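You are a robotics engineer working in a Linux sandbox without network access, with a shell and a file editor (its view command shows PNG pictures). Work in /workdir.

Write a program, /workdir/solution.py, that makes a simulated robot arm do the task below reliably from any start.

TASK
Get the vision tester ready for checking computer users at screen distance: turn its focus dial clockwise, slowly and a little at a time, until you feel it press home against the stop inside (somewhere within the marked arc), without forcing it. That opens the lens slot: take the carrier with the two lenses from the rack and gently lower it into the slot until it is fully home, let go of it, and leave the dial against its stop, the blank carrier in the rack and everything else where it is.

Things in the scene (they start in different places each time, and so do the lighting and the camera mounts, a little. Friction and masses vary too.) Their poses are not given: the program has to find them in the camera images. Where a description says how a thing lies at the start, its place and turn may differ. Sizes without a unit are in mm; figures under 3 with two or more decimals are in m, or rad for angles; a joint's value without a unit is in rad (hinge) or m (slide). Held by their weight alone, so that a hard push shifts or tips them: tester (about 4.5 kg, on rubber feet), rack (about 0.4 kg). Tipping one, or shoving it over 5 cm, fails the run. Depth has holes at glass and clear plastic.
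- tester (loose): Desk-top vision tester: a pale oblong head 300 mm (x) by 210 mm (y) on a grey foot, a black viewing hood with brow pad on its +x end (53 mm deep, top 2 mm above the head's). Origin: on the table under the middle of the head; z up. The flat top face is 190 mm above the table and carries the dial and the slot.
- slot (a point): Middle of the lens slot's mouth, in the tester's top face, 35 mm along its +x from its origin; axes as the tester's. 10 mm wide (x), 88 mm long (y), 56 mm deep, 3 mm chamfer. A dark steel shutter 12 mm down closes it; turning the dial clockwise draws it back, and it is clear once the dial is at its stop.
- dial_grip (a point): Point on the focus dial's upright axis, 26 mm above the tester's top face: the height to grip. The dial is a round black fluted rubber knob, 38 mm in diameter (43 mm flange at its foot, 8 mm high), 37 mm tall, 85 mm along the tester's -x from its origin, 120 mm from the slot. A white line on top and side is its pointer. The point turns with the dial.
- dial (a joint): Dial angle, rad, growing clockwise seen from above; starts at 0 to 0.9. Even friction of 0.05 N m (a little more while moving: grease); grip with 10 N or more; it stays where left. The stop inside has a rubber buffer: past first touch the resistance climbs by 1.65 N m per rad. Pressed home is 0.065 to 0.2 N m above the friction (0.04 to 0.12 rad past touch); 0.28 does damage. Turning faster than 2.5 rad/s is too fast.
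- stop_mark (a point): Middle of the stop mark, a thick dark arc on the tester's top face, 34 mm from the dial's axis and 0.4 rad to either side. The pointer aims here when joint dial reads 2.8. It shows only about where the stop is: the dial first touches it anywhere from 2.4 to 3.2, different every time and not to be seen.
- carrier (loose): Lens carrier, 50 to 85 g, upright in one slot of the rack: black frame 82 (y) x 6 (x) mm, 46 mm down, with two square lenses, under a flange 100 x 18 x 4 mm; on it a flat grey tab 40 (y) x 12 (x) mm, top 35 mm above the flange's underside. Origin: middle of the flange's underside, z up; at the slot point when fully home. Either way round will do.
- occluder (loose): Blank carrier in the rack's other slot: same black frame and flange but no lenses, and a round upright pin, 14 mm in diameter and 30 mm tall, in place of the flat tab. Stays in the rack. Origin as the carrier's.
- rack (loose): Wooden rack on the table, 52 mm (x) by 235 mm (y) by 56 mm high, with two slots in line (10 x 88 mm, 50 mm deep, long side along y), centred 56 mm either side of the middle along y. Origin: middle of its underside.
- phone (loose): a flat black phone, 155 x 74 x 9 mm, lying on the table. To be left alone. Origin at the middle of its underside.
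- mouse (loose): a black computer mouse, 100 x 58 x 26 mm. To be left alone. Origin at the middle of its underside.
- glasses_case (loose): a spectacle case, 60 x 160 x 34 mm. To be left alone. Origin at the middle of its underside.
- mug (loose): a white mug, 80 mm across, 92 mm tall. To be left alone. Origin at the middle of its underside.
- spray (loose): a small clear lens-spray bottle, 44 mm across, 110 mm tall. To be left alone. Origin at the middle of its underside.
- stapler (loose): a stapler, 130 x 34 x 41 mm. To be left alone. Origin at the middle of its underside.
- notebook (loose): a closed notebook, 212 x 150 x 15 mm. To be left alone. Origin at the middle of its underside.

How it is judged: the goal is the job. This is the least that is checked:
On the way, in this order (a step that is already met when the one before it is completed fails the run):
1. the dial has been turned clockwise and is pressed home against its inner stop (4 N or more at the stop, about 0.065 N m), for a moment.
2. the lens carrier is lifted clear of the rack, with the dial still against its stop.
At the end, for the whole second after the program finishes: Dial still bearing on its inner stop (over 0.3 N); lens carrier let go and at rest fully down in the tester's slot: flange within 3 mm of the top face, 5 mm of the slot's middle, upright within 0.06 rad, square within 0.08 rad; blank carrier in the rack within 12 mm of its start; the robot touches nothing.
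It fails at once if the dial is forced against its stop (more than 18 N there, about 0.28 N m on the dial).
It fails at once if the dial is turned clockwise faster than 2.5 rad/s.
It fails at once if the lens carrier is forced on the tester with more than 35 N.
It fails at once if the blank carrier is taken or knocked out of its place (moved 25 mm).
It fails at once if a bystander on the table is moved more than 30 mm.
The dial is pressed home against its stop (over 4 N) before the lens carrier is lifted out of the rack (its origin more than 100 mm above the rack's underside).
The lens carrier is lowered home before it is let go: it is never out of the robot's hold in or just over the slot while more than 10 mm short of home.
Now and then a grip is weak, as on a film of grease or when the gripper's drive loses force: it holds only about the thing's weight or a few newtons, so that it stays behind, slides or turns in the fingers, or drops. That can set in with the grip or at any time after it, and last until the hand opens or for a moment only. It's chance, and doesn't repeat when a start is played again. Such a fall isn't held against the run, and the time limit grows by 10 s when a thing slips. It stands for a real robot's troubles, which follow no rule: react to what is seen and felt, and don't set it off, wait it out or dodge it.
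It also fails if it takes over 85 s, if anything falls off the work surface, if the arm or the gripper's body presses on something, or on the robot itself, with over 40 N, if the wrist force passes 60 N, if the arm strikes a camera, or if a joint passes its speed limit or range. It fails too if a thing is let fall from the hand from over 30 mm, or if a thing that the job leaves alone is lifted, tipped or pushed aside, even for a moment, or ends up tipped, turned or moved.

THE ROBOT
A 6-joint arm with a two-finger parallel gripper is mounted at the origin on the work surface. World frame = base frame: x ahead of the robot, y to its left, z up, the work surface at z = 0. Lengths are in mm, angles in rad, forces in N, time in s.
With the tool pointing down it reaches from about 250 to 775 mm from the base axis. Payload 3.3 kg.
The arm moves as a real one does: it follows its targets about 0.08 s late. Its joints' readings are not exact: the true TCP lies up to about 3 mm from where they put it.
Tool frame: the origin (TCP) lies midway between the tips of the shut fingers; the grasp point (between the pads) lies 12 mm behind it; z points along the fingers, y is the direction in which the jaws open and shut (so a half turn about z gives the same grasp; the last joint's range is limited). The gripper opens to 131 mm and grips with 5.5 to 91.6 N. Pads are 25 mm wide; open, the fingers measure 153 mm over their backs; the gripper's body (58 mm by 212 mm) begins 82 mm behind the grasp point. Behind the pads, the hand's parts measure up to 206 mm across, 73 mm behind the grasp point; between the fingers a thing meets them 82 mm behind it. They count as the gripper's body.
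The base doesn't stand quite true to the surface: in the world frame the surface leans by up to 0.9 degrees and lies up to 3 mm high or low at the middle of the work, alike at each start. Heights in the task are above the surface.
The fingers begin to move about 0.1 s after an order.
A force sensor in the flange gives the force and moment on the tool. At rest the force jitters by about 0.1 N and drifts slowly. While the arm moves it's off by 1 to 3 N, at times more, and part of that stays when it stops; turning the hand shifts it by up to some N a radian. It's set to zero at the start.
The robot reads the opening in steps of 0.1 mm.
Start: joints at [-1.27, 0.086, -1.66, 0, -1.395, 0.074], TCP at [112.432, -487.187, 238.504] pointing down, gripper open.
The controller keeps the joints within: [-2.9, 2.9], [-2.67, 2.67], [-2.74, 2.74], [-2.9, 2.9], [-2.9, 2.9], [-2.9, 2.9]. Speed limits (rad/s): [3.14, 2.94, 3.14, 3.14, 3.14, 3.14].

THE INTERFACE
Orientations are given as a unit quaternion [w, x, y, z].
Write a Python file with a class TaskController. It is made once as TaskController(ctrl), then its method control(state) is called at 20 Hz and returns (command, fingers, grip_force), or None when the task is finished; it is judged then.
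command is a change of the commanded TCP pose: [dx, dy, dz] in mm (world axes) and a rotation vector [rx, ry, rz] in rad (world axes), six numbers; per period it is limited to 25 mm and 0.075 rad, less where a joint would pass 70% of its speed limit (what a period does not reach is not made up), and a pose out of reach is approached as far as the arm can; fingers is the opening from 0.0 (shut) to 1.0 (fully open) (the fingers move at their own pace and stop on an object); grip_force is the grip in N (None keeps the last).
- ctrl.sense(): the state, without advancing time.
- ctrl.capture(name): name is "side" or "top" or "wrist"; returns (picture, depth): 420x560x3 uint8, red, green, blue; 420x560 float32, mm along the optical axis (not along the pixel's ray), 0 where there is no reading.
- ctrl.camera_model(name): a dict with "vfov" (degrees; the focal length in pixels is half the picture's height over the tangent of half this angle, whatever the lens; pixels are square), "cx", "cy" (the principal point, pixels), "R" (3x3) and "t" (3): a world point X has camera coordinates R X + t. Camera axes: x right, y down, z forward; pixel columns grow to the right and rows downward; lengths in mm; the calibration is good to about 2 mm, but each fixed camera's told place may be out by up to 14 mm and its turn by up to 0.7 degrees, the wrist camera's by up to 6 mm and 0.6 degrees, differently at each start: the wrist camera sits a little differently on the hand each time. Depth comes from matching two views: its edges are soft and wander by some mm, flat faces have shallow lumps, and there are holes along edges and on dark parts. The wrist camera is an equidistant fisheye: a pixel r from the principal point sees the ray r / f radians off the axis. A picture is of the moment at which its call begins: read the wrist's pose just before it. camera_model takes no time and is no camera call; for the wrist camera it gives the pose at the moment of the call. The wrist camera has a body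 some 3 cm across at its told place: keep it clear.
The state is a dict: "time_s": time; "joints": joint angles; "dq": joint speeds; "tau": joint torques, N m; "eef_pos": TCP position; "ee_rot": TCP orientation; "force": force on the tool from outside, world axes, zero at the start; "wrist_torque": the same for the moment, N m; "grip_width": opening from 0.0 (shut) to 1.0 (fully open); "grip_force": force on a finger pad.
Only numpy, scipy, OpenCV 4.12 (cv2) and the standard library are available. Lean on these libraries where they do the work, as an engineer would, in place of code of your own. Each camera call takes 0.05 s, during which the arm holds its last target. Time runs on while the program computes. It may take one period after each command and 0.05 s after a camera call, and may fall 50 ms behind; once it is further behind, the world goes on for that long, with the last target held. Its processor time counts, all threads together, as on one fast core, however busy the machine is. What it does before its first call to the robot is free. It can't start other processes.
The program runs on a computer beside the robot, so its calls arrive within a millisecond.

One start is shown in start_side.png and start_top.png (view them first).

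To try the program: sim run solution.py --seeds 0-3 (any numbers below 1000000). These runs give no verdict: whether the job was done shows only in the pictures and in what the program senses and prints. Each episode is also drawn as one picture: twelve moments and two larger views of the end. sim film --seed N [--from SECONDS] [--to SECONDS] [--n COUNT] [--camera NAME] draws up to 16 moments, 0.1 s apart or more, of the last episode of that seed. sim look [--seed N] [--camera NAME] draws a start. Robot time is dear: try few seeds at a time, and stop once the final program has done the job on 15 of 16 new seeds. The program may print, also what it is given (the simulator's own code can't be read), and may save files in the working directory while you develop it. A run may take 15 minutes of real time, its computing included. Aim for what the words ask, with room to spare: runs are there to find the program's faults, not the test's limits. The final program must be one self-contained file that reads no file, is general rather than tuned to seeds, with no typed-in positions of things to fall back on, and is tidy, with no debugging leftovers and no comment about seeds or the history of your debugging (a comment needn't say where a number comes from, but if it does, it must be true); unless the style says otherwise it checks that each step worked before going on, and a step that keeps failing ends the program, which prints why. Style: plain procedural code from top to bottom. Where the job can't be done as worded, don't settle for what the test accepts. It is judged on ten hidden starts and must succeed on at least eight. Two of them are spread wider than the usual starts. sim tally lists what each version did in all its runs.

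View /workdir/start_side.png

View /workdir/start_top.png

```bash
cd /workdir; ls -la; sim --help; sim run --help; sim look --help; sim film --help; python3 -V; nproc
```

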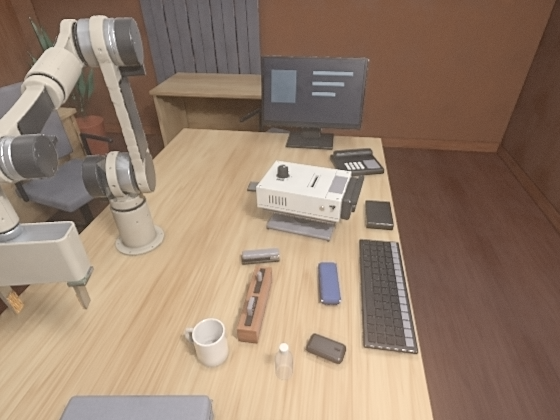

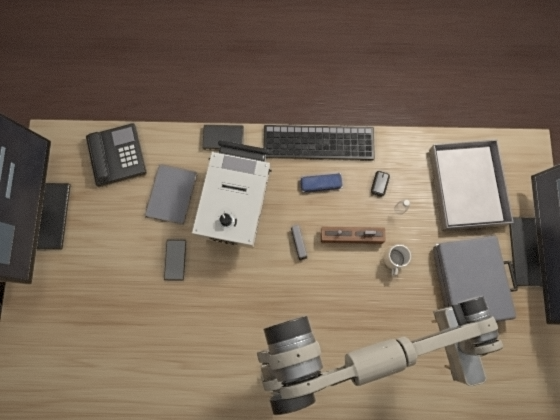

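```text
total 596
drwxr-xr-x  3 agent agent   4096 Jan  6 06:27 .
drwxr-xr-x 23 root  root    4096 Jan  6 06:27 ..
drwxr-xr-x  2 agent agent   4096 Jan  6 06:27 pics
-rw-r--r--  1 agent agent 300497 Jan  1  1970 start_side.png
-rw-r--r--  1 agent agent 291871 Jan  1  1970 start_top.png
usage: sim [-h] {run,look,film,tally} ...

positional arguments:
  {run,look,film,tally}

options:
  -h, --help            show this help message and exit
usage: sim run [-h] [--seeds SEEDS] [--film] program

positional arguments:
  program

options:
  -h, --help     show this help message and exit
  --seeds SEEDS
  --film
usage: sim look [-h] [--seed SEED] [--camera CAMERA]

options:
  -h, --help       show this help message and exit
  --seed SEED
  --camera CAMERA
usage: sim film [-h] [--seed SEED] [--from START] [--to STOP] [--n N]
                [--camera CAMERA]

options:
  -h, --help       show this help message and exit
  --seed SEED
  --from START
  --to STOP
  --n N
  --camera CAMERA
Python 3.13.15
4
```

```bash
cd /workdir; for s in 1 2 3 4 5 6; do sim look --seed $s --camera top; done; ls pics; sim tally; python3 -c "import matplotlib; print(matplotlib.__version__)"
```

```text
picture: /workdir/pics/look_1.png
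picture: /workdir/pics/look_2.png
picture: /workdir/pics/look_3.png
picture: /workdir/pics/look_4.png
picture: /workdir/pics/look_5.png
picture: /workdir/pics/look_6.png
look_1.png
look_2.png
look_3.png
look_4.png
look_5.png
look_6.png
no runs yet
Traceback (most recent call last):
  File "<string>", line 1, in <module>
    import matplotlib; print(matplotlib.__version__)
    ^^^^^^^^^^^^^^^^^
ModuleNotFoundError: No module named 'matplotlib'
```

```bash
cd /workdir; python3 -c "
import cv2,numpy as np
im=[cv2.imread(f'pics/look_{i}.png') for i in range(1,7)]
print(im[0].shape)
cv2.imwrite('m.png',np.vstack([np.hstack(im[:3]),np.hstack(im[3:])]))"
```

View /workdir/m.png

```text
(420, 560, 3)
```

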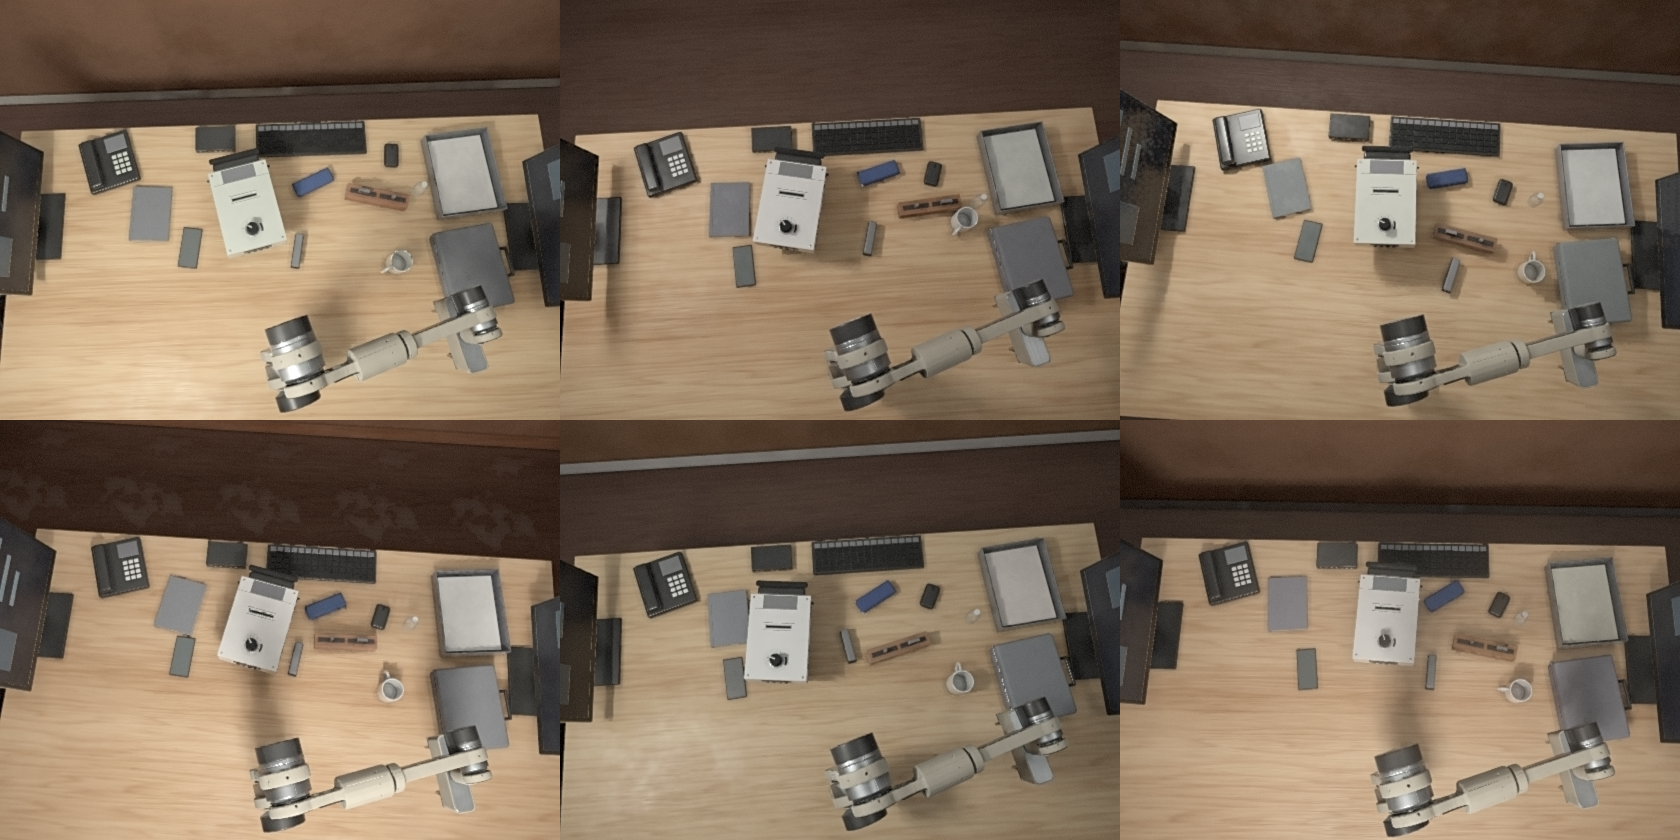

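```bash
cd /workdir; mkdir -p d; cat > probe0.py <<'E'
import numpy as np, pickle, time
class TaskController:
    def __init__(s,ctrl): s.c=ctrl
    def control(s,st):
        out={'st':st}
        for n in ('top','side','wrist'):
            out[n]=(s.c.camera_model(n),)+tuple(s.c.capture(n))
            print(n,out[n][0])
        print(st)
        pickle.dump(out,open('/workdir/d/p0_%d.pkl'%(time.time()*1000),'wb'))
        return None
E
sim run probe0.py --seeds 0-2; ls d
```

```text
seed 0: ran (1.45 s)
  peaks (forces smoothed over 0.04 s; joint_speed as a share of its limit): {'wrist_N': 0.02, 'joint_speed': 0.0}
  printed:
    top {'vfov': 46.70674956704376, 'cx': 276.3685554405257, 'cy': 208.33596238732062, 'R': array([[-0.02430039, -0.99969634, -0.00408838],
           [-0.97643748,  0.0246118 , -0.21439239],
           [ 0.21442791, -0.00121777, -0.97673906]]), 't': array([  32.86221689,  575.5632737 , 1737.93312184])}
    side {'vfov': 62.548334363200645, 'cx': 282.75310674343854, 'cy': 214.83798501109624, 'R': array([[ 0.98759779,  0.15696786, -0.00342007],
           [ 0.08791013, -0.57089184, -0.81630528],
           [-0.13008618,  0.80588063, -0.57761059]]), 't': array([-550.79566177,   78.72455458, 1272.25957918])}
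    wrist {'vfov': 65.70646984690485, 'cx': 280.35122215122743, 'cy': 210.20003399959288, 'R': array([[-0.97425452, -0.22544707, -0.0013193 ],
           [-0.21737383,  0.93778206,  0.27076452],
           [-0.05980585,  0.26408034, -0.96264471]]), 't': array([  9.24041605, 445.457917  , 563.67372425])}
    {'time_s': 0.0, 'joints': array([-1.27001511e+00,  8.64892150e-02, -1.66076811e+00,  1.15607512e-04,
           -1.39520251e+00,  7.39680408e-02]), 'dq': array([ 0.00127163, -0.00083566, -0.00339684, -0.00112909, -0.00197964,
           -0.00047409]), 'tau': array([ 1.25590437e-01, -2.22936748e+01,  1.91307930e+01, -9.61826026e-01,
            1.37018094e-02,  2.76703185e-03]), 'eef_pos': array([ 112.3978459, -486.9675197,  238.0869256]), 'ee_rot': array([-2.91150945e-04,  7.82576996e-01, -6.22553656e-01, -3.26301726e-04]), 'force': array([0., 0., 0.]), 'wrist_torque': array([-6.27189659e-05, -8.82475888e-04,  5.33818842e-04]), 'grip_force': 0.0, 'grip_width': 0.9998932764140877}
seed 1: ran (1.45 s)
  peaks (forces smoothed over 0.04 s; joint_speed as a share of its limit): {'wrist_N': 0.02, 'joint_speed': 0.0}
  printed:
    top {'vfov': 46.70674956704376, 'cx': 276.3685554405257, 'cy': 208.33596238732062, 'R': array([[-0.03238356, -0.99934413, -0.01620543],
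           [-0.97498891,  0.03515304, -0.2194559 ],
           [ 0.21988163,  0.00869335, -0.97548782]]), 't': array([  69.3785951 ,  560.46628338, 1754.84029344])}
    side {'vfov': 62.548334363200645, 'cx': 282.75310674343854, 'cy': 214.83798501109624, 'R': array([[ 0.99057781,  0.13307815, -0.0323391 ],
           [ 0.05304736, -0.59054665, -0.80525811],
           [-0.12626001,  0.79595531, -0.59204185]]), 't': array([-552.37804198,   97.2050797 , 1270.58118709])}
    wrist {'vfov': 65.70646984690485, 'cx': 280.35122215122743, 'cy': 210.20003399959288, 'R': array([[-0.97425452, -0.22544707, -0.0013193 ],
           [-0.21737383,  0.93778206,  0.27076452],
           [-0.05980585,  0.26408034, -0.96264471]]), 't': array([  9.23837241, 445.45872445, 563.6697321 ])}
    {'time_s': 0.0, 'joints': array([-1.27000015e+00,  8.65029237e-02, -1.66078897e+00,  1.00718018e-04,
           -1.39519829e+00,  7.40076067e-02]), 'dq': array([-0.00061948,  0.00049745, -0.0029935 , -0.00010474,  0.00328275,
            0.00191206]), 'tau': array([ 1.27116332e-01, -2.23029018e+01,  1.91342756e+01, -9.60781050e-01,
            2.14774264e-02,  6.50505519e-03]), 'eef_pos': array([ 112.39789684, -486.95975568,  238.07113962]), 'ee_rot': array([-2.93625802e-04,  7.82570142e-01, -6.22562261e-01, -3.42975415e-04]), 'force': array([0., 0., 0.]), 'wrist_torque': array([0.0102284 , 0.00681854, 0.00385417]), 'grip_force': 0.0, 'grip_width': 0.9998932764140877}
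seed 2: ran (1.45 s)
  peaks (forces smoothed over 0.04 s; joint_speed as a share of its limit): {'wrist_N': 0.02, 'joint_speed': 0.0}
  printed:
    top {'vfov': 46.70674956704376, 'cx': 276.3685554405257, 'cy': 208.33596238732062, 'R': array([[-6.14601881e-02, -9.98109461e-01, -3.85973508e-04],
           [-9.73210945e-01,  6.00128486e-02, -2.21943496e-01],
           [ 2.21547066e-01, -1.32650553e-02, -9.75059452e-01]]), 't': array([  59.25769342,  584.28222326, 1764.39246264])}
    side {'vfov': 62.548334363200645, 'cx': 282.75310674343854, 'cy': 214.83798501109624, 'R': array([[ 0.98886043,  0.1484724 ,  0.01053529],
           [ 0.09907443, -0.60373028, -0.79100822],
           [-0.11108242,  0.78324051, -0.61171481]]), 't': array([-572.6728719 ,   65.49710299, 1271.83464937])}
    wrist {'vfov': 65.70646984690485, 'cx': 280.35122215122743, 'cy': 210.20003399959288, 'R': array([[-0.97425452, -0.22544707, -0.0013193 ],
           [-0.21737383,  0.93778206,  0.27076452],
           [-0.05980585,  0.26408034, -0.96264471]]), 't': array([  9.23420853, 445.4652075 , 563.66746494])}
    {'time_s': 0.0, 'joints': array([-1.26998002e+00,  8.65034357e-02, -1.66077935e+00,  1.14212596e-04,
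           -1.39521456e+00,  7.40196074e-02]), 'dq': array([-0.00096051, -0.00120997,  0.00108081,  0.00099576,  0.00195765,
           -0.00248494]), 'tau': array([ 1.25615715e-01, -2.23091044e+01,  1.91305180e+01, -9.61966302e-01,
            1.43402919e-02, -5.11622166e-03]), 'eef_pos': array([ 112.41162961, -486.95453561,  238.07468922]), 'ee_rot': array([-3.01127735e-04,  7.82571937e-01, -6.22560002e-01, -3.42201379e-04]), 'force': array([0., 0., 0.]), 'wrist_torque': array([-0.00015702,  0.00148596,  0.00112055]), 'grip_force': 0.0, 'grip_width': 0.9998932764140877}
3 run
p0_1799216895944.pkl
p0_1799216896114.pkl
p0_1799216897012.pkl
```

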